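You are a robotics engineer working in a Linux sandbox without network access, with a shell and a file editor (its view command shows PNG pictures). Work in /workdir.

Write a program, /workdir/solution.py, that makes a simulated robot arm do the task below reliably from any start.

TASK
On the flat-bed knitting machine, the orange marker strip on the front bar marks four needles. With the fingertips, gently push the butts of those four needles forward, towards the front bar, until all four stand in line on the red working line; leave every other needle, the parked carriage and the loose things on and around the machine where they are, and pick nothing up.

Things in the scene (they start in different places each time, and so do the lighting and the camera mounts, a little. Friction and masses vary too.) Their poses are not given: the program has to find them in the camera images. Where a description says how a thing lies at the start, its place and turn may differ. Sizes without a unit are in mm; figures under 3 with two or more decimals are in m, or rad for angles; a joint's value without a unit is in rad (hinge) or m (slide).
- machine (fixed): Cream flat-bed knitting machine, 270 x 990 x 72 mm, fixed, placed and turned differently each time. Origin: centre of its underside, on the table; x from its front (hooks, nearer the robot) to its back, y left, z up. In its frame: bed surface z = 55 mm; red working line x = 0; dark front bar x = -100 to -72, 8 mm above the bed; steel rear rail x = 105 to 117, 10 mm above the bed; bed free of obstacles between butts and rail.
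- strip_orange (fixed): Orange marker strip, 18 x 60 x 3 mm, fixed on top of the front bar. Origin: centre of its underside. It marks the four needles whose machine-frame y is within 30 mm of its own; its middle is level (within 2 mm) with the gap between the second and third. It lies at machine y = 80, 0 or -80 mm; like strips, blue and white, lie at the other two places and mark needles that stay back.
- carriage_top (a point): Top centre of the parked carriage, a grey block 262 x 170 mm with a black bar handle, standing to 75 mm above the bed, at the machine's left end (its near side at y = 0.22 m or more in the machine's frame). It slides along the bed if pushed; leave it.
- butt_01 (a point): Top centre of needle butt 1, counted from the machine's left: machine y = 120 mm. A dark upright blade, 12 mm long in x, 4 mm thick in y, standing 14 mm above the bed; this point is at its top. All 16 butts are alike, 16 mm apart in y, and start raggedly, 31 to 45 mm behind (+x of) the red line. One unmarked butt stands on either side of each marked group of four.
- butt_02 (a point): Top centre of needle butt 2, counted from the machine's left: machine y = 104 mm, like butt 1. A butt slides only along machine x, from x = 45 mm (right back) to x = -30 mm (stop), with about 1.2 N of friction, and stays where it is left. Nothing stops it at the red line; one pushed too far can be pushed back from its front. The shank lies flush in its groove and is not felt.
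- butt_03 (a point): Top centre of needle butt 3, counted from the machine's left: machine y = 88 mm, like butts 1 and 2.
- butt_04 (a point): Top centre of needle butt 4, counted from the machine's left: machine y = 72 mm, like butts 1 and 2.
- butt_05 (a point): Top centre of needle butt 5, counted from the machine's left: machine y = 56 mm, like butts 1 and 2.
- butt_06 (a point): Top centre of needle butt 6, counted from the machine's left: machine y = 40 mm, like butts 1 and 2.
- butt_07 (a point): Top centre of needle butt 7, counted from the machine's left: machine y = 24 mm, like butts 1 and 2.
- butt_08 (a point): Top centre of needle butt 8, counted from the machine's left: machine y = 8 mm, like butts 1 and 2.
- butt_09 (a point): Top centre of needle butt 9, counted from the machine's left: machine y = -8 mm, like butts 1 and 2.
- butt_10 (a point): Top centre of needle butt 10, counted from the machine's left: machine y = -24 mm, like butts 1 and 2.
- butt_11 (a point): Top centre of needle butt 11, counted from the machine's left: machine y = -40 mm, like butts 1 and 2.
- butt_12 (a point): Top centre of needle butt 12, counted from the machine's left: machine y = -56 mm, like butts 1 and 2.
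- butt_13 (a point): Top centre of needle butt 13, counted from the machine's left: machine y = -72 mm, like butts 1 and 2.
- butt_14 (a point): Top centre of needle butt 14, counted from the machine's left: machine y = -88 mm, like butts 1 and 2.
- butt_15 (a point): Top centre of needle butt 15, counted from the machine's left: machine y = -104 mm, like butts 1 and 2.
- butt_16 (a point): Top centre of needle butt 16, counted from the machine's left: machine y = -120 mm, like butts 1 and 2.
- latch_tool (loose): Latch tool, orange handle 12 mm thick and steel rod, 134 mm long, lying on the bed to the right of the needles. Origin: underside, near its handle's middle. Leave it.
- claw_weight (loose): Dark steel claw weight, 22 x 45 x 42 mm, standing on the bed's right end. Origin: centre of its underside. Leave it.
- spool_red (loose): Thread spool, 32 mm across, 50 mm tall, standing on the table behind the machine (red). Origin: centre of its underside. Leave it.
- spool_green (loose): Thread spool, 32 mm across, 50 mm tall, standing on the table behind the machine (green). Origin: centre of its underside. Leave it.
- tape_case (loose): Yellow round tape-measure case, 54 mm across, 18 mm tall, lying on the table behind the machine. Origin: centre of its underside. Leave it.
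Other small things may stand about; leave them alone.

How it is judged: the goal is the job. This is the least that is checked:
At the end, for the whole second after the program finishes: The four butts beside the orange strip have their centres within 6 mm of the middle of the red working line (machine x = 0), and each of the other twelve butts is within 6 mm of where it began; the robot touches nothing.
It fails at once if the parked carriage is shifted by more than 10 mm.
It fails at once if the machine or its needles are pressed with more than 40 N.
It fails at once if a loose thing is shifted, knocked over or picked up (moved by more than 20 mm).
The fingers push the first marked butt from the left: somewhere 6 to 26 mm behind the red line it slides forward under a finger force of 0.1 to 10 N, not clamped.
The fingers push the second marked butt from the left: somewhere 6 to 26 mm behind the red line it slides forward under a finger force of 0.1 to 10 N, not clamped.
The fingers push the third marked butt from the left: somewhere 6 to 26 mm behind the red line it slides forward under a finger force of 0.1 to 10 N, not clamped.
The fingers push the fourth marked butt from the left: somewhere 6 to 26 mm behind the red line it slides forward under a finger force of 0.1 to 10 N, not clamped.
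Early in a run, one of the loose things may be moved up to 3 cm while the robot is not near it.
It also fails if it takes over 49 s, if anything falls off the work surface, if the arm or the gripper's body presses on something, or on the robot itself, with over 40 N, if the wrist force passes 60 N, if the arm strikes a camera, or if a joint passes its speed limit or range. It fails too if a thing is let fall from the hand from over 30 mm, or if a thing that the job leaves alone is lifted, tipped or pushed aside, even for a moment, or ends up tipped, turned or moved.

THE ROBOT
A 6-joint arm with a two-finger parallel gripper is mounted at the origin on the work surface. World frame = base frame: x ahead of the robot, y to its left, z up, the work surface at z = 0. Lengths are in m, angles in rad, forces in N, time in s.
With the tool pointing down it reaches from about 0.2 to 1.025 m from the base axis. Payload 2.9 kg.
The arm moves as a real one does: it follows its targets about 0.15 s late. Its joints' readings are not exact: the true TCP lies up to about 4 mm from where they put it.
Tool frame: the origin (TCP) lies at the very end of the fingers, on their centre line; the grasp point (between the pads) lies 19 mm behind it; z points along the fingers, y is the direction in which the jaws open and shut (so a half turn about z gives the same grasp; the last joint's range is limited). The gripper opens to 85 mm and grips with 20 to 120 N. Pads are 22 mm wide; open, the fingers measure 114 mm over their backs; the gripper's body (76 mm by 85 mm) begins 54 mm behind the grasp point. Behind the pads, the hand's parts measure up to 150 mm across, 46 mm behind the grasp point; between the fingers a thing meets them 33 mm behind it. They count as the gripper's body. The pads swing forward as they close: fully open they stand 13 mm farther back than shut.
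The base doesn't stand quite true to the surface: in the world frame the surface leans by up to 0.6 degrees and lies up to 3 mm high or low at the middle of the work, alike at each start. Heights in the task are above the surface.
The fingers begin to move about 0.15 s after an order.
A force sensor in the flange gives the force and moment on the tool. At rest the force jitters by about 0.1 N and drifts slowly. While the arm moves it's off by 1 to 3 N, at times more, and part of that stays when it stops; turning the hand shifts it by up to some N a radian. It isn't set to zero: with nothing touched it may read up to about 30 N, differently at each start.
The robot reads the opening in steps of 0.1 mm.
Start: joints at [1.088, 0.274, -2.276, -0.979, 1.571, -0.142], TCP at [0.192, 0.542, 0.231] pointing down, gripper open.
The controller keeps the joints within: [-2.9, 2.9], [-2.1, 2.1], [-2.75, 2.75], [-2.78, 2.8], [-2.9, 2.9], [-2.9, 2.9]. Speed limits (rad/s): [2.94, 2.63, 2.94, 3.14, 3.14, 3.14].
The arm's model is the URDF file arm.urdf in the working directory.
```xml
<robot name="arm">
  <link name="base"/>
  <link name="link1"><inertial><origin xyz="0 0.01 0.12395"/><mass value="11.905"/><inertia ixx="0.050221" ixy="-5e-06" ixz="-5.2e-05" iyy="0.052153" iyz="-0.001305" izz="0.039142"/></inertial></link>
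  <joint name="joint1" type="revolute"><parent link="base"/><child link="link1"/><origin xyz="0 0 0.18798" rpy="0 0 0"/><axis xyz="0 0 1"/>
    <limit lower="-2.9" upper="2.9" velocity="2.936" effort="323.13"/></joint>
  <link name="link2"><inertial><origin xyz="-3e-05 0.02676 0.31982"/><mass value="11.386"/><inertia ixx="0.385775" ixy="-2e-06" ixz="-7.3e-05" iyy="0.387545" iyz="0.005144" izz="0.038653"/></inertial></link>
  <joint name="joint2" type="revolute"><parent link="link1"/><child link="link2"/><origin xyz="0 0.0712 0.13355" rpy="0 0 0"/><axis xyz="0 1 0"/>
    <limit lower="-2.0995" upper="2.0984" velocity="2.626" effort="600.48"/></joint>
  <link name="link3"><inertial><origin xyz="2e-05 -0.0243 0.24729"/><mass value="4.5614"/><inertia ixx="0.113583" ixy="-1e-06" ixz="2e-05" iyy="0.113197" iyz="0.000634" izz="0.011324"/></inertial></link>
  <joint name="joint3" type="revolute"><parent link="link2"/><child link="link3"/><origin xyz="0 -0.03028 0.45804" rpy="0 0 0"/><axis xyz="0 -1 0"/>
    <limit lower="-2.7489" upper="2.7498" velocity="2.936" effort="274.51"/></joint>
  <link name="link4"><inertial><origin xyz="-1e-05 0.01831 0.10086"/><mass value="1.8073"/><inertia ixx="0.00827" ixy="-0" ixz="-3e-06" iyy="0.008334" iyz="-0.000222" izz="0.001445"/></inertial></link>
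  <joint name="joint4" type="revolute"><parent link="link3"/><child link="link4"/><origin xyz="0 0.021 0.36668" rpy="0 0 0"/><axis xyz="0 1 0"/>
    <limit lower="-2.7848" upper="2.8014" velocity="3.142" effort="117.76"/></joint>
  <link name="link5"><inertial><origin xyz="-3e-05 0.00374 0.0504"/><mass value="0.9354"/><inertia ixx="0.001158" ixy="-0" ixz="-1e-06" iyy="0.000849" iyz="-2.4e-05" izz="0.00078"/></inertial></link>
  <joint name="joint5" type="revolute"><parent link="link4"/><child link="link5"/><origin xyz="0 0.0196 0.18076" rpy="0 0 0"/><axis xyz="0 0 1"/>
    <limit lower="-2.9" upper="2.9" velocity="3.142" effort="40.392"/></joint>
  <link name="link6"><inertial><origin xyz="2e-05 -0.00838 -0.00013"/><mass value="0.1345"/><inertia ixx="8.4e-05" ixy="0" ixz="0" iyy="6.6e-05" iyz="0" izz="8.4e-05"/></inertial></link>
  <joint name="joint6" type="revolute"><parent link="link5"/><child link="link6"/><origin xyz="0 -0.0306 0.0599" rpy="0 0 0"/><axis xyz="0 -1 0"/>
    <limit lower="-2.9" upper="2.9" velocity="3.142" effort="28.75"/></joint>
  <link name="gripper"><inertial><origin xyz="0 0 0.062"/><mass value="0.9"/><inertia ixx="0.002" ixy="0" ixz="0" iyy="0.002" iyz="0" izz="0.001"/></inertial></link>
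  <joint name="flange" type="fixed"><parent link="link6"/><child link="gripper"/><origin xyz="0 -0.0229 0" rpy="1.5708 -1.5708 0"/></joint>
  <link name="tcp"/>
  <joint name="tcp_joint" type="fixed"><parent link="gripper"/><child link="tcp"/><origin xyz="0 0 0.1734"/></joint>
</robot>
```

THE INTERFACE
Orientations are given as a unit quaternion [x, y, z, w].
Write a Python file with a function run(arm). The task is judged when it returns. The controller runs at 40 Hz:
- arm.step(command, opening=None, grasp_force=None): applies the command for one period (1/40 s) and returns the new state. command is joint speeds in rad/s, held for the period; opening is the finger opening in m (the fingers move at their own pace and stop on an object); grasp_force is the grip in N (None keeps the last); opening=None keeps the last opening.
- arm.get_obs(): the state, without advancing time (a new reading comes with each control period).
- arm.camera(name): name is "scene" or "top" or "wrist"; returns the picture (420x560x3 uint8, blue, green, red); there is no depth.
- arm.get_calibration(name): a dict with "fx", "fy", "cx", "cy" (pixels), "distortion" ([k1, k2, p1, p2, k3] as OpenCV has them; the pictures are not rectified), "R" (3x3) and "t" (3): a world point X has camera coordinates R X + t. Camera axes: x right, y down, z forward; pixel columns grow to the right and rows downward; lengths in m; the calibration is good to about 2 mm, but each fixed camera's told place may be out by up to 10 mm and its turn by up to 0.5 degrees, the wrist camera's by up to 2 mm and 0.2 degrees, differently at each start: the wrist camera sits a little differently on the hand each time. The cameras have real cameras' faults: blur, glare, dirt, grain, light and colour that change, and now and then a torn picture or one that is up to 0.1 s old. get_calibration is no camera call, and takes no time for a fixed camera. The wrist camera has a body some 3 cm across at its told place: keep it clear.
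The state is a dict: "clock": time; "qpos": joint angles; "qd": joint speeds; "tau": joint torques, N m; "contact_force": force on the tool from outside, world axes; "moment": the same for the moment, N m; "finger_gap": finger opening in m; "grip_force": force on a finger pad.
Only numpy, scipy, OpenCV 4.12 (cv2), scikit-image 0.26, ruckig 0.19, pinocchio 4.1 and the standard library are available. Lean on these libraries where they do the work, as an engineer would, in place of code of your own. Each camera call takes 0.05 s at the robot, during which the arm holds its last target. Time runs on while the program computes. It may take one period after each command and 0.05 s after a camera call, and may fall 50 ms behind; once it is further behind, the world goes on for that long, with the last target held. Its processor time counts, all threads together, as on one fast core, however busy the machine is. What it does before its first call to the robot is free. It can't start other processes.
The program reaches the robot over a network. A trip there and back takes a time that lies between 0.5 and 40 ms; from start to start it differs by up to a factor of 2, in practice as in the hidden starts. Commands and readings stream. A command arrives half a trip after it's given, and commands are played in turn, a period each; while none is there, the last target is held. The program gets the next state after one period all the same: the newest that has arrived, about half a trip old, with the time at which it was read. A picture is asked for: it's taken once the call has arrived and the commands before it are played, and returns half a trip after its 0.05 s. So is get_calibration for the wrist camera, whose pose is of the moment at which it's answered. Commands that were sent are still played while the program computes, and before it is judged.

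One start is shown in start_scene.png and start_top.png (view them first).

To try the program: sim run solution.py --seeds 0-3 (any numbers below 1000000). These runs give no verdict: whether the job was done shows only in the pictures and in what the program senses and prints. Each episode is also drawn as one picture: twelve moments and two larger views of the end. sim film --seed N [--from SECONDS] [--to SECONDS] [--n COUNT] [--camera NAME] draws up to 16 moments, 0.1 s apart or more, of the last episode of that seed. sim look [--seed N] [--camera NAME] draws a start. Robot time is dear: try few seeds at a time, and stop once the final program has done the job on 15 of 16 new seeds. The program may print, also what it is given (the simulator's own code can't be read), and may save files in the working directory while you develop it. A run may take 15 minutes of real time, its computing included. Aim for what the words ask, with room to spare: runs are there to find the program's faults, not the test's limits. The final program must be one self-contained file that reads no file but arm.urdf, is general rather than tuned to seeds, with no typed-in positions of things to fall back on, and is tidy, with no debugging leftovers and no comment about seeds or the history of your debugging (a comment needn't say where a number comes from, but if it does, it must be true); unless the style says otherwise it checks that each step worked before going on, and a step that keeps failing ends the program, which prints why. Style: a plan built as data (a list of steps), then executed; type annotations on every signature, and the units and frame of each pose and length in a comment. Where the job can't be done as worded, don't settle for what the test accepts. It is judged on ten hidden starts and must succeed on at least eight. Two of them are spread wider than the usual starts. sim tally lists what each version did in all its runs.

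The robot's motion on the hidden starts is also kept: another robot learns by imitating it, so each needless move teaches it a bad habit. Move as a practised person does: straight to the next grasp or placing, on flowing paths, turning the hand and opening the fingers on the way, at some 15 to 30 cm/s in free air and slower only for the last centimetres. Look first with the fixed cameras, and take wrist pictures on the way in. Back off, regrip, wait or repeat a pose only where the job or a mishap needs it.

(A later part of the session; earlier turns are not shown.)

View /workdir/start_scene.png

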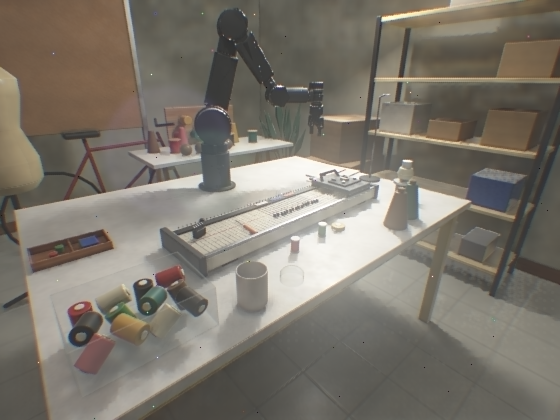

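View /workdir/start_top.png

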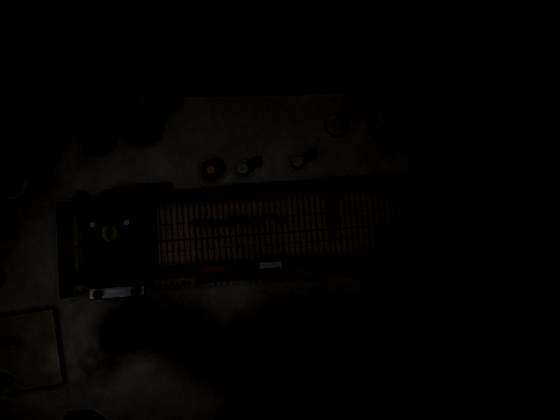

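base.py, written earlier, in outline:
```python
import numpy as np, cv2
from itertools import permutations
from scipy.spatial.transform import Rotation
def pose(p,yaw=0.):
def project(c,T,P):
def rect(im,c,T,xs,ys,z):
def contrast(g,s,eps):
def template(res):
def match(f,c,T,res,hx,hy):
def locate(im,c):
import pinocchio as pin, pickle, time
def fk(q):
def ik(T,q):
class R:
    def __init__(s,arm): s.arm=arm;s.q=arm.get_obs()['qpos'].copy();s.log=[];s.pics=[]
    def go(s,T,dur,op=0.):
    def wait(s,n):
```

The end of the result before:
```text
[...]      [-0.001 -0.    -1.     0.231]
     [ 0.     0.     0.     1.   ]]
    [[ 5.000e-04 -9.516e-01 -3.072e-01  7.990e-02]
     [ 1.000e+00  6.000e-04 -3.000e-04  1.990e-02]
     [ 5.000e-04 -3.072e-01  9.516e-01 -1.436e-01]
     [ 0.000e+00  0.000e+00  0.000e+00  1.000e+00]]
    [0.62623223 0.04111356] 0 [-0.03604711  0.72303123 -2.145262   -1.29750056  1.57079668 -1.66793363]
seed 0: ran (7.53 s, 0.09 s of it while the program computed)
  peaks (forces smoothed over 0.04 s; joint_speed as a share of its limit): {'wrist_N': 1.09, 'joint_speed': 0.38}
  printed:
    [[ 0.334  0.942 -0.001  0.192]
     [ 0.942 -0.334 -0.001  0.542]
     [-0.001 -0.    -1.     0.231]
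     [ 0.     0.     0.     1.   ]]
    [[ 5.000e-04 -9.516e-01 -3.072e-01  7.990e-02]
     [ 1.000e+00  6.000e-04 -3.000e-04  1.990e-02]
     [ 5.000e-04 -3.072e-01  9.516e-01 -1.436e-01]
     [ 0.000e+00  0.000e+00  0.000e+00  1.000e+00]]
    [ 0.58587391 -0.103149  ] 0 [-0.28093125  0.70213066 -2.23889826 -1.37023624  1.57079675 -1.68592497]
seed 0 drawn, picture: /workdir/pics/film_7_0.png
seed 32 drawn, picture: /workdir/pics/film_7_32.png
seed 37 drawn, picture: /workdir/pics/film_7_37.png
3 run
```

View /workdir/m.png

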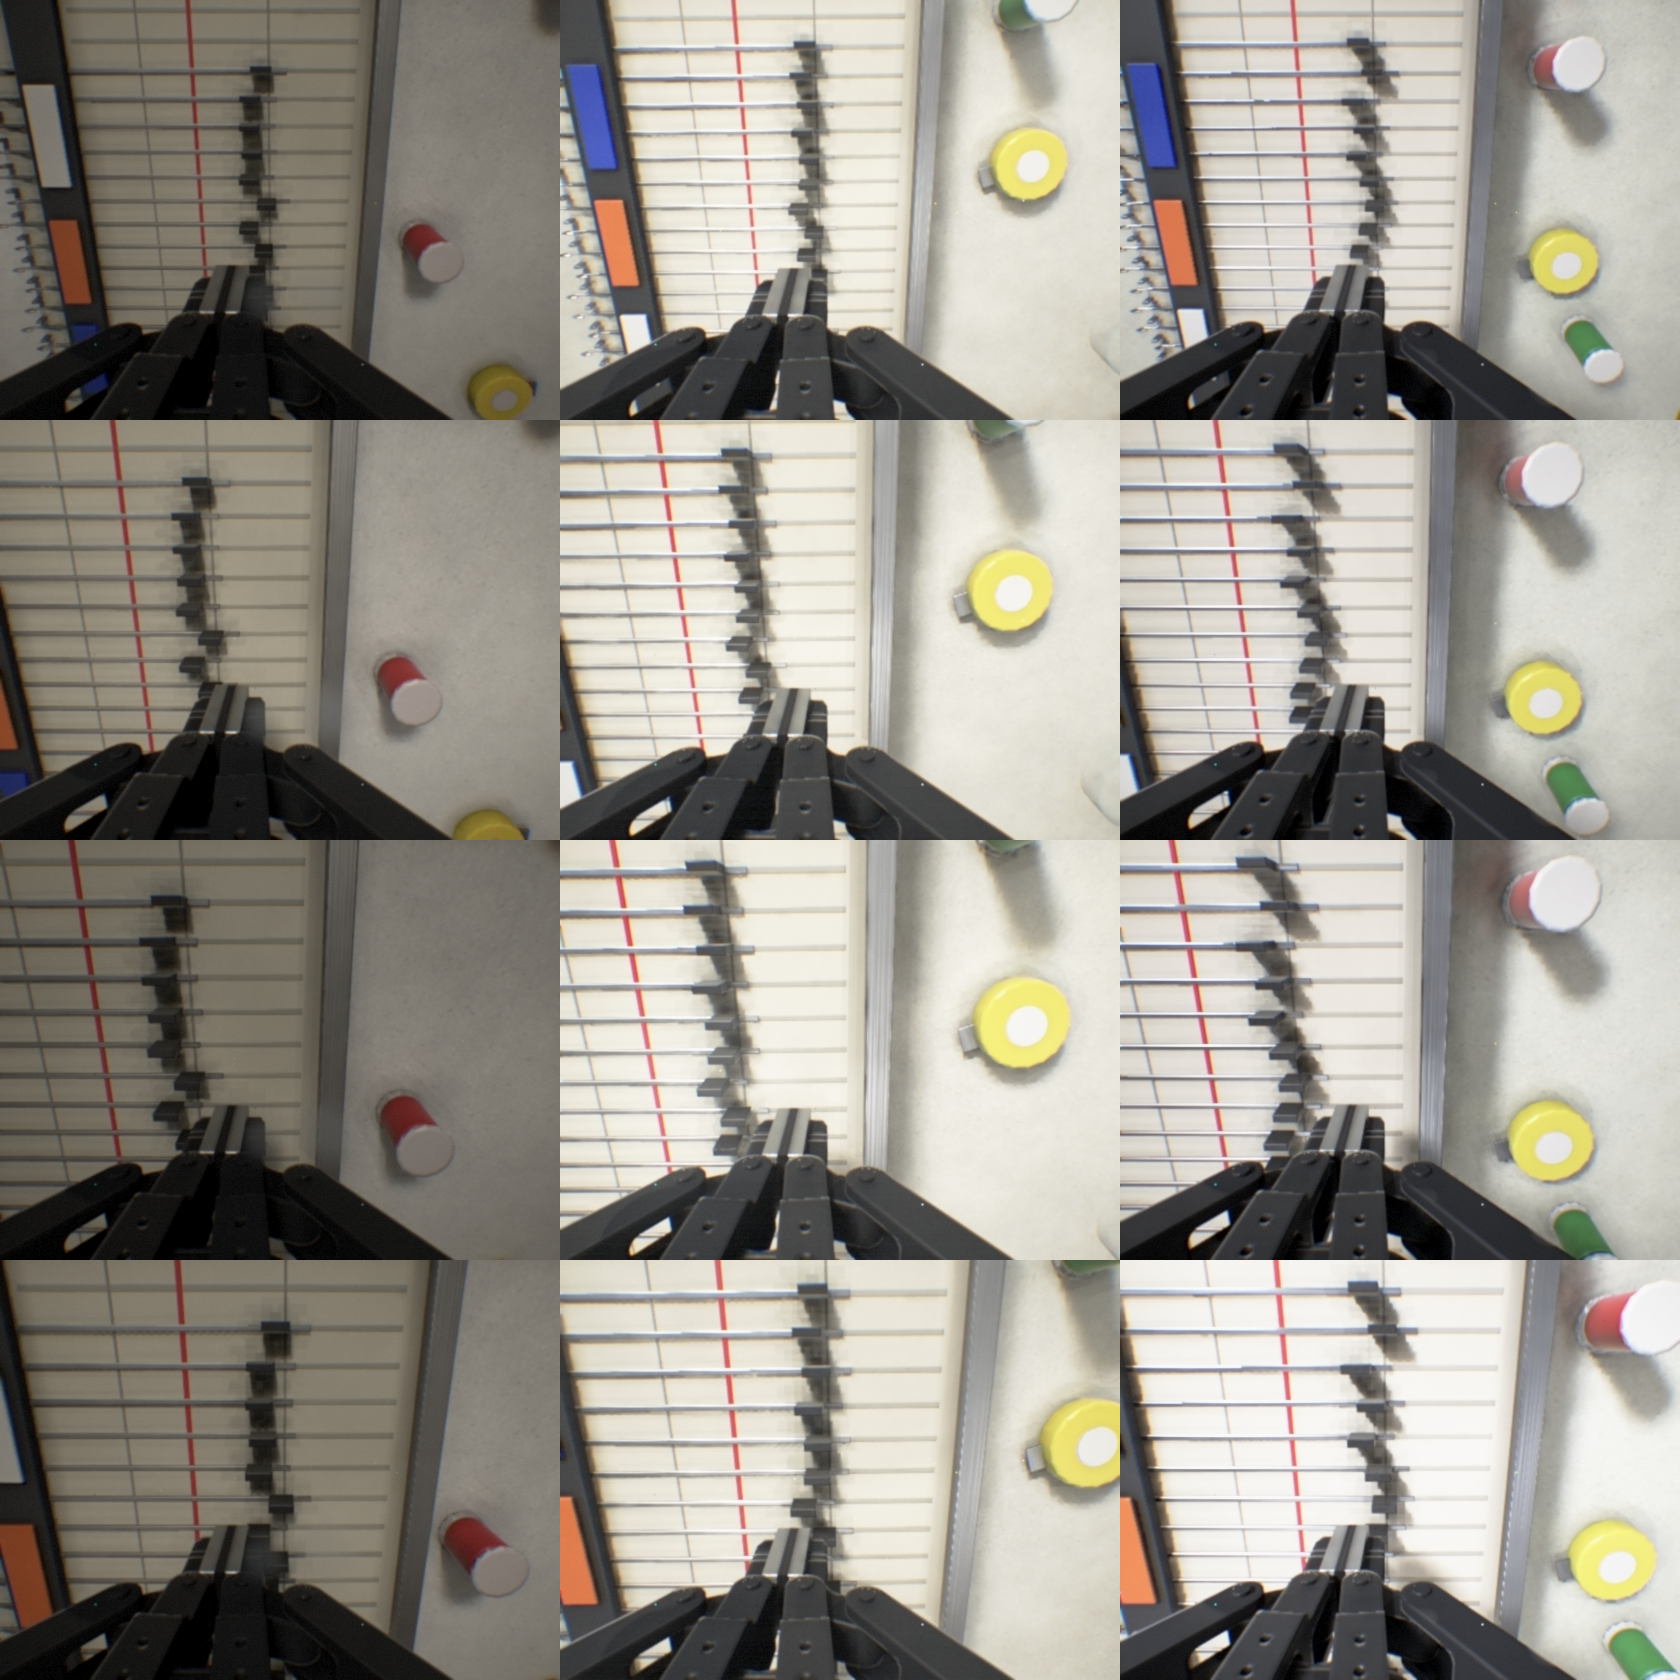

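```bash
cd /workdir; cat > z.py <<'E'
from base import *
import glob
a=[];b=[]
for f in sorted(glob.glob('d/e1*')):
    T,y,pics,log=pickle.load(open(f,'rb'))
    im,c,o,q=pics[2];Z=cv2.resize(im[245:335,180:280],None,fx=6,fy=6,interpolation=cv2.INTER_CUBIC);Z=(255*(Z/Z.max())**.6).astype('u1')
    P=np.array([[.011,yy,z] for yy in(-.0075,0,.0075) for z in(0,-.0375)])
    for u in project(c,fk(o['qpos']),P): cv2.circle(Z,tuple(((u-[180,245]+.5)*6).astype(int).tolist()),3,(0,0,255),-1)
    a.append(Z);print((fk(o['qpos'])-fk(q))[:3,3],o['finger_gap'],o['grip_force'])
    im,c,o,q=pics[0];b.append(rect(im,c,T,.14-.0005*np.arange(520),.17-.0005*np.arange(600),.055))
cv2.imwrite('m.png',np.vstack([np.hstack(a),np.hstack(b)]))
for q,o in log[::6]: print(round(o['clock'],2),((fk(q)-fk(o['qpos']))[:3,3]*1e3).round(1),o['contact_force'].round(1),round(o['finger_gap'],4))
E
python3 z.py
```

View /workdir/m.png

View /workdir/pics/film_7_0.png

```text
[-1.87270109e-04 -4.50512728e-05 -1.08015438e-03] 0.0 0.0
[-1.44737296e-04  6.22285536e-05 -1.05365993e-03] 0.0 0.0
[-1.12397293e-04  2.28382545e-05 -1.01543237e-03] 0.0 0.0
0.2 [ 0. -0. -0.] [-4.4  6.5 -6.2] 0.0854
0.35 [ 1.  -1.1 -0.2] [-4.6  6.4 -6.3] 0.0854
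0.5 [ 5.9 -6.3 -1.1] [-4.9  6.6 -6. ] 0.0674
0.65 [ 12.6 -14.7  -2.2] [-4.9  7.8 -6.8] 0.0453
0.8 [ 20.8 -22.1  -3. ] [-5.2  6.5 -6.6] 0.0215
0.95 [ 29.4 -31.2  -5.4] [-4.1  5.7 -6.1] 0.0004
1.1 [ 37.9 -40.3  -7.2] [-4.8  7.6 -6.4] 0.0
1.25 [ 45.3 -48.   -8.6] [-5.1  8.2 -6.2] 0.0
1.4 [ 50.6 -54.1 -11.9] [-5.   8.5 -7.7] 0.0
1.55 [ 53.2 -58.1 -16.4] [-3.4  5.8 -6.6] 0.0
1.7 [ 55.  -58.3 -15.7] [-4.4  6.7 -5.8] 0.0
1.85 [ 57.9 -54.6 -12. ] [-4.5  4.1 -5.4] 0.0
2.0 [ 53.1 -50.9 -11.9] [-4.7  4.4 -7.5] 0.0
2.15 [ 45.2 -44.9 -12.8] [-3.5  4.7 -6.3] 0.0
2.3 [ 37.2 -36.5 -11.4] [-4.1  5.6 -8. ] 0.0
2.45 [ 28.2 -27.1 -10. ] [-2.7  3.6 -6.6] 0.0
2.6 [ 19.  -17.6  -8.4] [-3.9  4.5 -6.8] 0.0
2.75 [10.5 -9.2 -6. ] [-3.9  4.1 -7. ] 0.0
2.9 [ 3.4 -3.4 -2.8] [-4.   4.3 -6. ] 0.0
3.05 [ 0.7 -0.8 -0.9] [-4.7  4.5 -6.2] 0.0
3.2 [ 0.2 -0.5 -0.7] [-5.   4.9 -6.4] 0.0
3.46 [ 1.7 -0.1 -2.6] [-4.9  5.4 -6.8] 0.0
3.61 [ 11.    0.6 -11.7] [-5.6  4.9 -6.1] 0.0
3.76 [ 15.3   1.7 -15.2] [-4.   5.  -5.6] 0.0
3.91 [ 6.3  2.5 -5.7] [-3.7  4.4 -7.2] 0.0
4.06 [0.6 2.7 1.9] [-3.9  4.1 -6.8] 0.0
4.33 [0.3 0.7 1.7] [-3.8  4.7 -6.7] 0.0
4.47 [ 1.   0.2 -3. ] [-4.7  4.3 -5.7] 0.0
4.62 [  1.3   0.2 -17.1] [-4.8  4.5 -5.9] 0.0
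4.78 [  0.2   0.1 -18.3] [-4.6  4.9 -4.9] 0.0
4.92 [ 0.7  0.1 -3.3] [-3.7  4.7 -6.5] 0.0
5.08 [0.5 0.  1.4] [-4.5  4.  -7.2] 0.0
5.34 [-0.6 -0.1  1. ] [-4.4  3.9 -6.3] 0.0
5.49 [-12.7  -0.8   0.5] [-4.5  4.2 -7.2] 0.0
5.64 [-27.1  -2.2  -0. ] [-3.3  4.1 -5.8] 0.0
5.79 [-16.5  -3.5   1.3] [-5.   4.7 -7. ] 0.0
5.94 [-2.6 -3.7  1. ] [-5.4  5.9 -7. ] 0.0
6.09 [-1.2 -1.9 -0.2] [-5.   4.9 -7. ] 0.0
```

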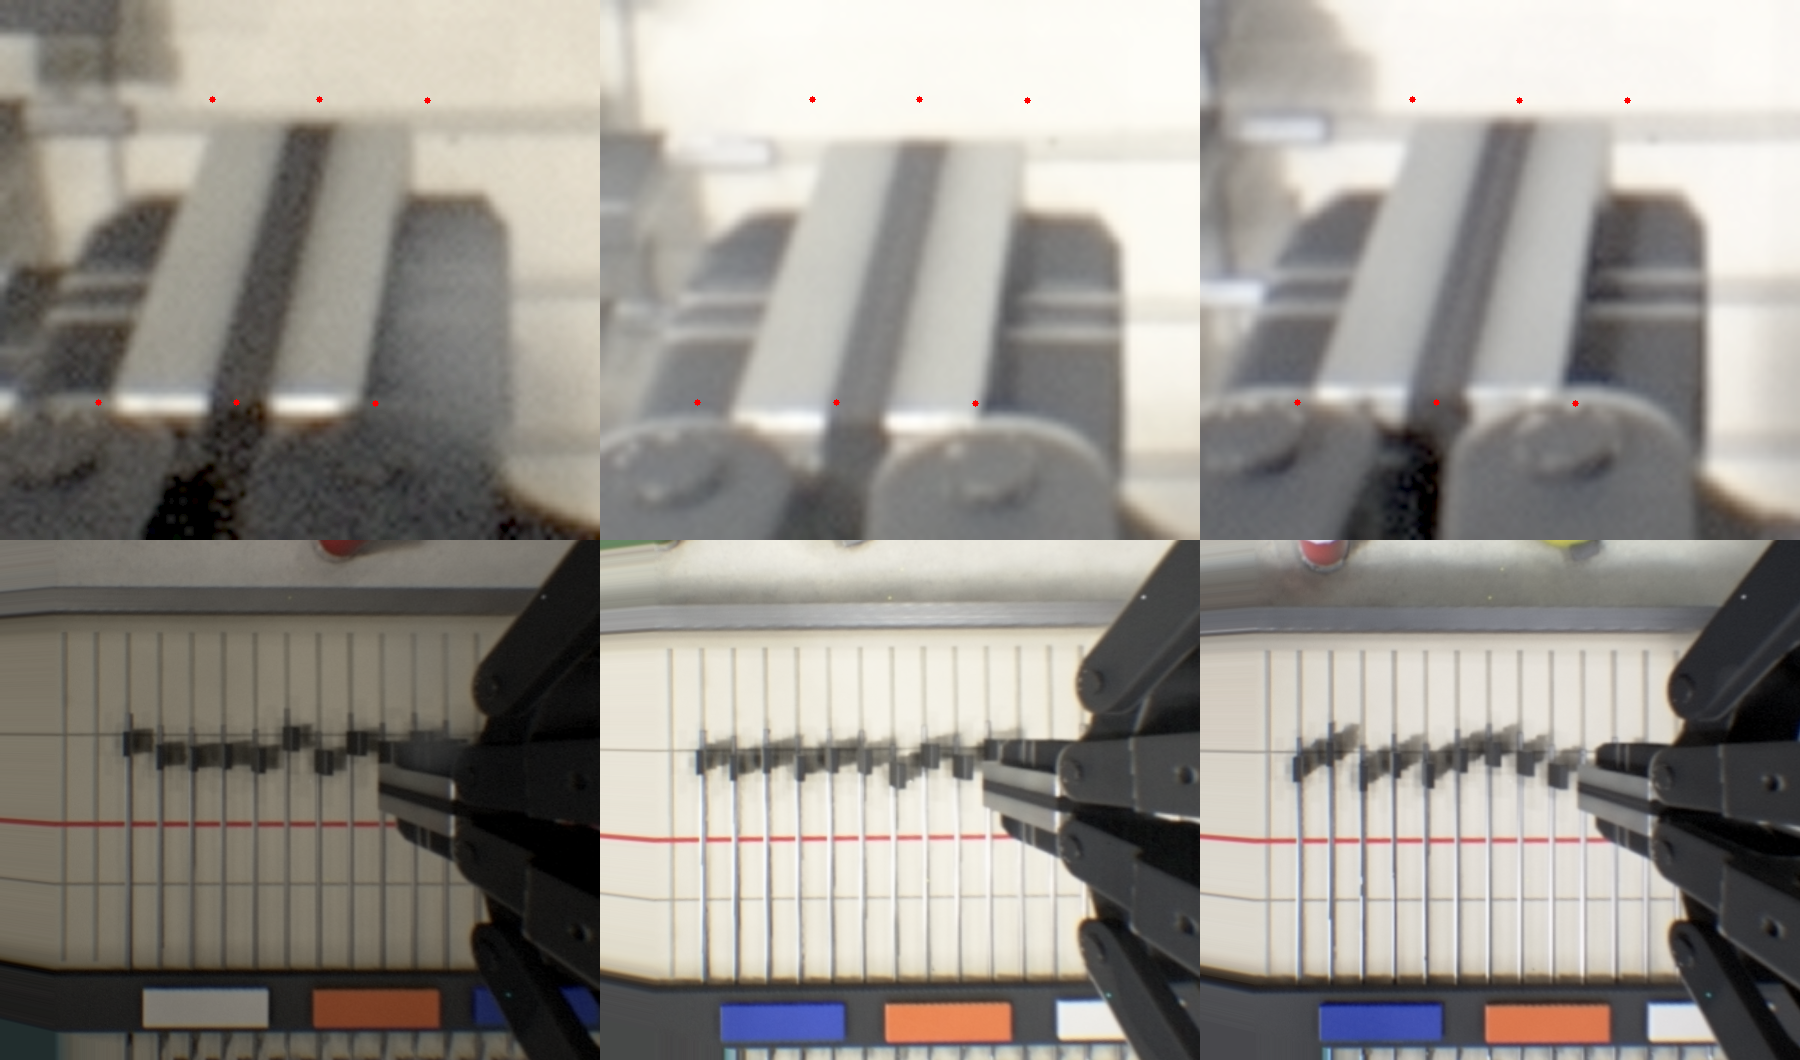

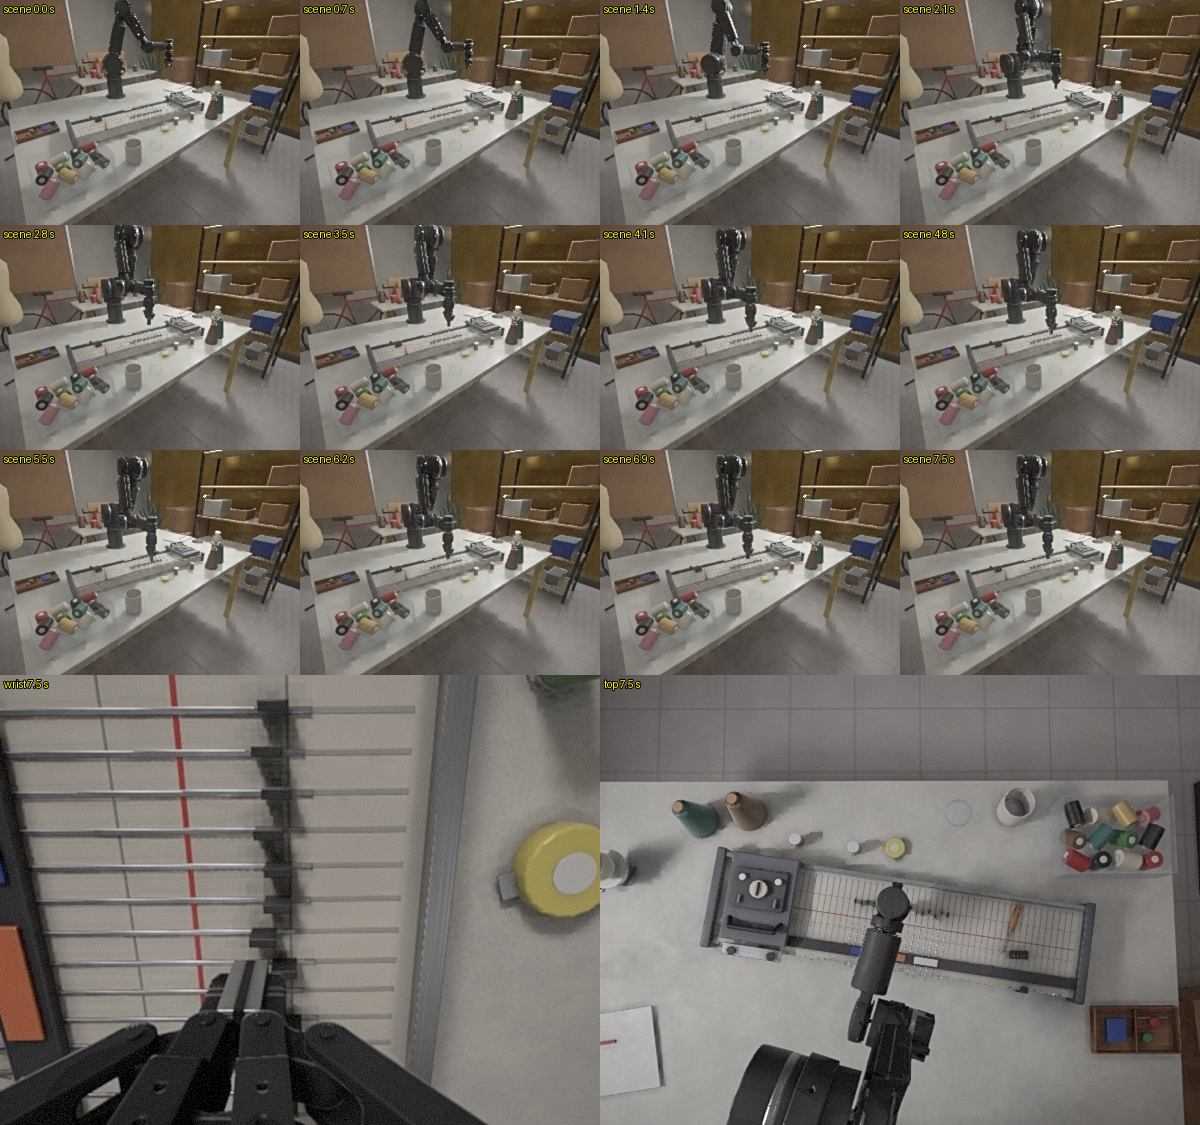

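```bash
cd /workdir; cat > z2.py <<'E'
from base import *
import glob
np.set_printoptions(suppress=True,linewidth=200)
for f in sorted(glob.glob('d/e1*'))[1:]:
    T,y,pics,log=pickle.load(open(f,'rb'))
    q0=log[120][0]
    for q,o in log[104::2]: print(round(o['clock'],2),((q-q0)*1e3).round(1),((o['qpos']-q0)*1e3).round(1),o['tau'][0].round(1))
    for im,c,o,q in pics:
        C=np.eye(4);C[:3,:3]=c['R'];C[:3,3]=c['t'];print(np.linalg.inv(C@fk(o['qpos']))[:3,3]*1e3)
E
python3 z2.py; python3 -c "import matplotlib"
```

```text
2.81 [ 1.8 -1.7 -3.1 -1.5 -0.   2.2] [ 12.9 -22.4 -31.7 -16.7  -0.   18.6] -9.8
2.86 [ 0.7 -0.6 -1.2 -0.6 -0.   0.8] [  8.6 -16.1 -21.7 -12.    0.   12.7] -10.5
2.91 [ 0.1 -0.1 -0.3 -0.1 -0.   0.2] [  5.4 -11.  -14.1  -8.4  -0.    8.2] -11.2
2.96 [ 0. -0. -0. -0. -0.  0.] [ 3.3 -7.  -8.7 -5.8 -0.   5. ] -11.9
3.01 [0. 0. 0. 0. 0. 0.] [ 1.9 -4.4 -5.3 -3.9  0.   2.8] -12.8
3.06 [0. 0. 0. 0. 0. 0.] [ 1.2 -2.8 -3.4 -2.7  0.   1.5] -13.7
3.11 [0. 0. 0. 0. 0. 0.] [ 0.9 -2.1 -2.5 -1.9  0.   0.8] -14.8
3.16 [0. 0. 0. 0. 0. 0.] [ 0.8 -1.8 -2.  -1.5  0.   0.4] -15.6
3.21 [0. 0. 0. 0. 0. 0.] [ 0.8 -1.7 -1.6 -1.2  0.   0.2] -16.1
3.37 [ 0.   0.1  0.  -0.  -0.   0. ] [ 0.6 -1.3 -0.5 -0.7  0.   0. ] -16.2
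3.42 [ 0.1  1.7  1.2 -0.5 -0.   0.1] [ 0.5 -1.  -0.2 -0.6  0.   0. ] -16.1
3.47 [ 0.4  6.8  4.8 -2.1 -0.   0.4] [ 0.4 -0.8 -0.  -0.6  0.  -0. ] -16.0
3.52 [ 0.8 16.1 11.3 -4.8 -0.   0.8] [ 0.3 -0.4  0.3 -0.6  0.   0. ] -15.8
3.57 [ 1.5 28.9 20.5 -8.4 -0.   1.5] [ 0.3  0.8  1.2 -0.6  0.   0. ] -15.0
3.62 [  2.3  44.1  31.8 -12.3  -0.    2.3] [ 0.3  4.2  3.8 -0.6  0.   0. ] -12.7
3.67 [  3.1  60.1  43.9 -16.2  -0.    3.1] [ 0.3 10.7  8.8 -0.6  0.   0. ] -9.3
3.72 [  3.8  75.   55.6 -19.4  -0.    3.8] [ 0.3 21.  16.6 -1.5  0.  -0. ] -5.0
3.77 [  4.5  87.4  65.5 -21.9  -0.    4.5] [ 0.3 34.7 26.8 -5.9  0.  -0. ] -0.0
3.82 [  4.9  96.2  72.6 -23.6  -0.    4.9] [  0.3  50.6  38.7 -10.8   0.    0. ] 5.3
3.87 [  5.1 101.   76.6 -24.4  -0.    5.1] [  0.3  67.   50.8 -14.7   0.    0. ] 10.6
3.92 [  5.2 102.6  77.9 -24.7  -0.    5.2] [  0.3  81.8  61.7 -17.8   0.   -0. ] 15.7
3.97 [  5.2 102.6  77.9 -24.7  -0.    5.2] [  0.3  93.6  70.1 -20.2   0.    0. ] 20.3
4.02 [  5.2 102.6  77.9 -24.7  -0.    5.2] [  0.6 101.3  75.5 -21.8   0.    0. ] 18.8
4.07 [  5.2 102.6  77.9 -24.7  -0.    5.2] [  1.3 104.9  77.9 -22.9   0.    0.1] 17.2
4.12 [  5.2 102.6  77.9 -24.7  -0.    5.2] [  2.1 105.3  78.4 -23.6   0.    2.1] 16.0
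4.17 [  5.2 102.6  77.9 -24.7  -0.    5.2] [  2.9 105.4  78.4 -24.2   0.    2.8] 15.3
4.33 [  5.2 102.7  77.9 -24.8  -0.    5.2] [  4.6 105.4  78.3 -24.7   0.    3.9] 15.2
4.38 [  5.2 103.9  78.1 -25.8  -0.    5.2] [  4.8 105.4  78.4 -24.8   0.    4.2] 15.3
4.42 [  5.3 107.6  78.6 -29.   -0.    5.3] [  5.  105.4  78.3 -24.8   0.    4.4] 15.5
4.47 [  5.3 114.3  79.5 -34.8  -0.    5.3] [  5.1 105.4  78.3 -25.2   0.    4.6] 15.6
4.53 [  5.4 123.7  80.9 -42.8  -0.    5.4] [  5.2 105.4  78.3 -26.4   0.    4.7] 15.7
4.58 [  5.6 135.   82.8 -52.2  -0.    5.6] [  5.2 105.4  78.3 -29.3   0.    4.8] 15.8
4.62 [  5.7 146.9  84.8 -62.1  -0.    5.7] [  5.3 106.8  78.6 -34.4   0.    5. ] 15.5
4.67 [  5.8 158.2  86.9 -71.3  -0.    5.8] [  5.5 112.   79.8 -41.3   0.    5.1] 15.3
4.72 [  5.9 167.6  88.8 -78.8  -0.    5.9] [  5.6 121.4  81.7 -49.5   0.    5.3] 15.3
4.78 [  6.  174.4  90.2 -84.2  -0.    6. ] [  5.7 133.8  84.  -58.1   0.    5.5] 15.5
4.83 [  6.  178.1  91.  -87.1  -0.    6. ] [  5.8 147.5  86.3 -66.5   0.    5.6] 15.8
4.88 [  6.  179.3  91.2 -88.   -0.    6. ] [  5.8 160.3  88.2 -73.9   0.    5.7] 16.0
4.92 [  6.  179.3  91.2 -88.1  -0.    6. ] [  5.9 170.6  89.7 -79.6   0.    5.8] 16.1
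4.97 [  6.  179.3  91.2 -88.1  -0.    6. ] [  5.9 177.4  90.7 -83.5   0.    5.9] 16.2
5.03 [  6.  179.3  91.2 -88.1  -0.    6. ] [  5.9 180.7  91.2 -85.8   0.    6. ] 16.1
5.08 [  6.  179.3  91.2 -88.1  -0.    6. ] [  6.  181.2  91.4 -87.1   0.    6. ] 15.9
5.12 [  6.  179.3  91.2 -88.1  -0.    6. ] [  6.  181.2  91.6 -87.9   0.    6. ] 15.7
5.28 [  6.  179.3  91.2 -88.1  -0.    6. ] [  6.1 181.2  91.7 -88.4   0.    6. ] 15.7
5.33 [  5.9 178.8  89.1 -89.6  -0.    5.9] [  6.1 181.2  91.7 -88.4   0.    6. ] 15.7
5.38 [  5.6 177.1  82.8 -94.3  -0.    5.6] [  6.1 181.2  91.7 -88.5   0.    6. ] 15.5
5.43 [   4.9  174.2   71.4 -102.8   -0.     4.9] [  6.1 181.2  91.6 -88.8   0.    6. ] 14.8
5.48 [   4.   170.3   55.5 -114.7   -0.     4. ] [  6.1 181.3  91.6 -90.6   0.    6. ] 12.7
5.53 [   2.8  165.7   36.5 -129.1   -0.     2.8] [  6.1 181.2  90.8 -94.8   0.    6. ] 9.2
5.58 [   1.6  161.    16.6 -144.5   -0.     1.6] [   6.1  180.4   84.9 -102.2    0.     6. ] 4.0
5.63 [   0.4  156.8   -2.3 -159.1   -0.     0.4] [   6.1  177.6   71.8 -112.3    0.     6. ] -2.7
5.68 [  -0.6  153.5  -18.  -171.5    0.    -0.6] [   6.1  173.2   53.  -124.6    0.     6. ] -8.5
5.73 [  -1.3  151.2  -29.1 -180.3    0.    -1.3] [   6.1  168.    32.1 -138.     0.     6. ] -13.9
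5.78 [  -1.7  149.9  -35.3 -185.2    0.    -1.7] [   6.1  163.1   12.  -151.5    0.     6. ] -18.4
5.83 [  -1.8  149.6  -37.2 -186.8    0.    -1.8] [   6.   158.8   -5.4 -163.5    0.     6. ] -20.7
5.88 [  -1.9  149.5  -37.3 -186.9    0.    -1.9] [   5.3  155.5  -19.  -173.1    0.     6. ] -19.4
5.93 [  -1.9  149.5  -37.3 -186.9    0.    -1.9] [   4.1  153.   -28.2 -179.5    0.     5.3] -17.4
5.98 [  -1.9  149.5  -37.3 -186.9    0.    -1.9] [   2.8  151.5  -32.9 -183.2    0.     2.9] -16.1
6.03 [  -1.9  149.5  -37.3 -186.9    0.    -1.9] [   1.7  150.7  -34.4 -185.1    0.     2. ] -15.5
6.08 [  -1.9  149.5  -37.3 -186.9    0.    -1.9] [   0.7  150.4  -34.5 -186.2    0.     1.3] -15.1
[  79.88631109   19.89474058 -143.57488718]
[  79.8868704    19.89411215 -143.57324866]
[  79.886346     19.89553032 -143.57517782]
[  79.88652456   19.89416999 -143.57365606]
2.8 [ 1.6 -1.5 -2.6 -1.1 -0.   2.5] [ 12.  -18.6 -25.4 -12.9  -0.   21.2] -10.6
2.85 [ 0.6 -0.5 -1.  -0.4 -0.   0.9] [  8.1 -13.  -17.1  -9.4   0.   14.4] -11.1
2.9 [ 0.1 -0.1 -0.2 -0.1 -0.   0.2] [  5.2  -8.6 -11.   -6.6   0.    9.3] -11.6
2.95 [ 0. -0. -0. -0. -0.  0.] [ 3.2 -5.4 -6.8 -4.5  0.   5.7] -12.2
3.0 [0. 0. 0. 0. 0. 0.] [ 1.9 -3.4 -4.2 -3.1  0.   3.2] -13.0
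3.05 [0. 0. 0. 0. 0. 0.] [ 1.2 -2.2 -2.7 -2.2 -0.   1.7] -13.9
3.1 [0. 0. 0. 0. 0. 0.] [ 0.9 -1.7 -1.9 -1.6  0.   0.9] -14.8
3.15 [0. 0. 0. 0. 0. 0.] [ 0.8 -1.5 -1.5 -1.2  0.   0.4] -15.6
3.2 [0. 0. 0. 0. 0. 0.] [ 0.8 -1.5 -1.2 -1.   0.   0.2] -16.1
3.36 [ 0.   0.1  0.1 -0.  -0.   0. ] [ 0.6 -1.1 -0.3 -0.6  0.   0. ] -16.1
3.41 [ 0.1  1.6  1.2 -0.4 -0.   0.1] [ 0.5 -0.9 -0.1 -0.6  0.  -0. ] -16.0
3.46 [ 0.3  6.6  4.9 -1.7 -0.   0.3] [ 0.4 -0.7  0.1 -0.5  0.  -0. ] -16.0
3.51 [ 0.7 15.4 11.6 -3.8 -0.   0.7] [ 0.3 -0.4  0.3 -0.5  0.  -0. ] -15.8
3.56 [ 1.2 27.8 21.2 -6.6 -0.   1.2] [ 0.3  0.8  1.3 -0.5  0.  -0. ] -15.2
3.61 [ 1.8 42.5 32.8 -9.7 -0.   1.8] [ 0.3  4.   4.  -0.5  0.  -0. ] -13.4
3.66 [  2.5  58.   45.3 -12.7  -0.    2.5] [ 0.3 10.3  9.1 -0.5  0.  -0. ] -10.7
3.71 [  3.1  72.5  57.3 -15.2  -0.    3.1] [ 0.3 20.2 17.2 -0.6  0.  -0. ] -7.3
3.76 [  3.6  84.5  67.5 -17.   -0.    3.6] [ 0.3 33.4 27.7 -3.1  0.  -0. ] -3.3
3.81 [  3.9  93.   74.8 -18.2  -0.    3.9] [ 0.3 48.8 39.9 -7.2  0.  -0. ] 0.9
3.86 [  4.1  97.7  78.9 -18.8  -0.    4.1] [  0.3  64.6  52.4 -10.6   0.   -0. ] 5.2
3.91 [  4.2  99.2  80.2 -19.   -0.    4.2] [  0.3  79.1  63.5 -13.1   0.   -0. ] 9.2
3.96 [  4.2  99.3  80.3 -19.   -0.    4.2] [  0.3  90.5  72.2 -15.    0.   -0. ] 13.0
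4.01 [  4.2  99.3  80.3 -19.   -0.    4.2] [  0.3  98.   77.7 -16.4   0.   -0. ] 16.4
4.06 [  4.2  99.3  80.3 -19.   -0.    4.2] [  0.3 101.5  80.2 -17.3   0.   -0. ] 19.8
4.11 [  4.2  99.3  80.3 -19.   -0.    4.2] [  0.5 101.9  80.7 -18.    0.   -0. ] 18.2
4.16 [  4.2  99.3  80.3 -19.   -0.    4.2] [  1.1 102.   80.7 -18.5   0.   -0. ] 16.5
4.33 [  4.2  99.3  80.3 -19.1  -0.    4.2] [  3.2 102.   80.7 -19.    0.    2.6] 15.2
4.38 [  4.2 100.4  80.4 -20.   -0.    4.2] [  3.6 102.   80.7 -19.1   0.    3. ] 15.2
4.42 [  4.2 103.9  81.  -22.9  -0.    4.2] [  3.8 102.   80.7 -19.2   0.    3.2] 15.4
4.47 [  4.3 110.2  82.  -28.2  -0.    4.3] [  4.  102.   80.7 -19.4   0.    3.4] 15.5
4.53 [  4.4 119.   83.4 -35.6  -0.    4.4] [  4.1 102.   80.7 -20.6   0.    3.6] 15.6
4.58 [  4.5 129.5  85.3 -44.2  -0.    4.5] [  4.2 102.   80.7 -23.2   0.    3.7] 15.7
4.62 [  4.6 140.7  87.5 -53.2  -0.    4.6] [  4.3 103.1  81.  -27.9   0.    3.9] 15.5
4.67 [  4.7 151.3  89.6 -61.7  -0.    4.7] [  4.4 107.8  82.3 -34.3   0.    4. ] 15.3
4.72 [  4.8 160.1  91.5 -68.6  -0.    4.8] [  4.5 116.4  84.4 -41.8   0.    4.2] 15.4
4.78 [  4.8 166.4  92.9 -73.5  -0.    4.8] [  4.6 128.   86.7 -49.7   0.    4.3] 15.5
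4.83 [  4.8 169.9  93.7 -76.2  -0.    4.8] [  4.7 140.9  89.  -57.3   0.    4.4] 15.7
4.88 [  4.9 171.   94.  -77.1  -0.    4.9] [  4.7 153.   91.  -64.1   0.    4.6] 15.9
4.92 [  4.9 171.1  94.  -77.1  -0.    4.9] [  4.7 162.7  92.4 -69.3   0.    4.6] 16.1
4.97 [  4.9 171.1  94.  -77.1  -0.    4.9] [  4.7 169.2  93.4 -72.9   0.    4.7] 16.2
5.03 [  4.9 171.1  94.  -77.1  -0.    4.9] [  4.8 172.4  93.9 -75.    0.    4.8] 16.1
5.08 [  4.9 171.1  94.  -77.1  -0.    4.9] [  4.8 172.9  94.2 -76.2   0.    4.8] 16.0
5.12 [  4.9 171.1  94.  -77.1  -0.    4.9] [  4.8 172.9  94.3 -77.    0.    4.8] 15.8
5.29 [  4.9 171.1  93.9 -77.2  -0.    4.9] [  4.9 172.9  94.4 -77.4   0.    4.8] 15.8
5.34 [  4.8 170.5  91.9 -78.6  -0.    4.8] [  4.9 172.9  94.4 -77.4   0.    4.8] 15.7
5.39 [  4.5 168.6  85.4 -83.2  -0.    4.5] [  4.9 172.9  94.4 -77.5   0.    4.8] 15.6
5.44 [  3.9 165.2  73.7 -91.4  -0.    3.9] [  4.9 172.9  94.4 -77.9   0.    4.8] 15.0
5.49 [   3.2  160.5   57.4 -103.1   -0.     3.2] [  4.9 172.9  94.4 -79.5   0.    4.8] 13.3
5.54 [   2.3  155.1   38.  -117.    -0.     2.3] [  4.9 172.9  93.5 -83.7   0.    4.8] 10.5
5.59 [   1.3  149.5   17.6 -131.9   -0.     1.3] [  4.9 171.8  87.4 -90.9   0.    4.8] 6.2
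5.64 [   0.3  144.4   -1.6 -146.    -0.     0.3] [   4.9  168.5   73.9 -100.7    0.     4.8] 0.9
5.69 [  -0.5  140.3  -17.6 -157.9    0.    -0.5] [   4.9  163.3   54.7 -112.6    0.     4.8] -3.7
5.74 [  -1.   137.4  -29.  -166.4    0.    -1. ] [   4.9  157.3   33.5 -125.6    0.     4.8] -8.0
5.79 [  -1.4  135.8  -35.2 -171.1    0.    -1.4] [   4.9  151.5   13.1 -138.6    0.     4.8] -11.6
5.84 [  -1.5  135.4  -37.2 -172.6    0.    -1.5] [   4.9  146.4   -4.6 -150.2    0.     4.8] -15.6
5.89 [  -1.5  135.3  -37.3 -172.6    0.    -1.5] [   4.9  142.3  -18.5 -159.4    0.     4.8] -20.2
5.94 [  -1.5  135.3  -37.3 -172.6    0.    -1.5] [   4.4  139.3  -27.8 -165.6    0.     4.8] -19.0
5.99 [  -1.5  135.3  -37.3 -172.6    0.    -1.5] [   3.5  137.5  -32.8 -169.1    0.     4.8] -17.4
6.04 [  -1.5  135.3  -37.3 -172.6    0.    -1.5] [   2.5  136.6  -34.3 -171.     0.     3. ] -16.3
6.09 [  -1.5  135.3  -37.3 -172.6    0.    -1.5] [   1.5  136.3  -34.4 -172.     0.     1.8] -15.5
[  79.87828988   19.91445549 -143.56305871]
[  79.88913566   19.89700636 -143.56904702]
[  79.8899793    19.89781684 -143.57015148]
[  79.88900519   19.89717129 -143.56847614]
Traceback (most recent call last):
  File "<string>", line 1, in <module>
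    import matplotlib
ModuleNotFoundError: No module named 'matplotlib'
```

```bash
cd /workdir; cat > z3.py <<'E'
from base import *
import glob
from scipy.signal import lfilter
from scipy.optimize import least_squares
np.set_printoptions(suppress=True,linewidth=200,precision=3)
for f in sorted(glob.glob('d/e1*')):
    T,y,pics,log=pickle.load(open(f,'rb'))
    t=np.array([o['clock'] for q,o in log]);Q=np.array([q for q,o in log]);P=np.array([o['qpos'] for q,o in log]);V=np.array([o['qd'] for q,o in log])
    tau=np.array([o['tau']-pin.computeGeneralizedGravity(M,D,o['qpos']) for q,o in log])
    tt=np.arange(t[0],t[-1],.002)
    def filt(j,d,a,b):
        u=np.interp(tt-d,t,Q[:,j])-Q[0,j]
        for c in(a,b):
            k=np.exp(-.002/abs(c));u=lfilter([1-k],[1,-k],u)
        return u+Q[0,j]
    r=least_squares(lambda p:(np.interp(t,tt,filt(5,*p))-P[:,5])[40:120]*1e3,[.03,.04,.08]);print(r.x,r.fun.std())
    for j in range(4):
        e=(filt(j,*r.x)-np.interp(tt,t,P[:,j]))*1e3
        A=np.array([np.interp(t,tt,z) for z in(e,np.cumsum(e)*.002,np.gradient(e)/.002,e*0+1)]).T
        m=(t>3.1)
        x=np.linalg.lstsq(A[m],tau[m,j],rcond=None)[0];print(j,x,(A@x-tau[:,j])[m].std().round(2),tau[m,j].min().round(1),tau[m,j].max().round(1),e[tt>3].min().round(1),e[tt>3].max().round(1))
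E
python3 z3.py
```

```text
[0.074 0.058 0.058] 0.08399754984605311
0 [  3.72   18.234   0.385 -24.469] 1.02 -19.7 19.3 -4.1 2.6
1 [   8.884   31.147    0.556 -473.644] 5.33 -74.0 122.5 -7.5 10.0
2 [  4.447   7.56    0.126 -48.185] 3.78 -53.3 31.4 -12.0 1.8
3 [  0.489   6.672   0.014 -26.967] 3.33 -8.6 6.4 -5.8 1.9
[0.074 0.032 0.075] 0.06322281514976182
0 [  3.319  17.54    0.487 -29.638] 2.19 -20.7 20.3 -6.0 4.3
1 [   8.945   29.519    0.573 -487.414] 6.09 -80.3 117.4 -7.0 9.4
2 [  4.491   7.162   0.143 -60.057] 3.85 -53.7 31.7 -12.1 1.5
3 [  0.573   7.065   0.018 -39.156] 3.18 -8.2 6.4 -5.7 2.0
[0.066 0.061 0.055] 0.09104920638026345
0 [  3.378  17.778   0.469 -19.997] 1.82 -20.2 19.8 -5.4 3.8
1 [   9.015   28.873    0.548 -431.096] 6.69 -84.8 114.5 -6.9 9.1
2 [  4.529   7.118   0.131 -46.518] 3.68 -54.4 32.1 -12.3 1.6
3 [  0.509   7.237   0.025 -33.536] 3.02 -7.9 6.4 -5.5 1.6
```

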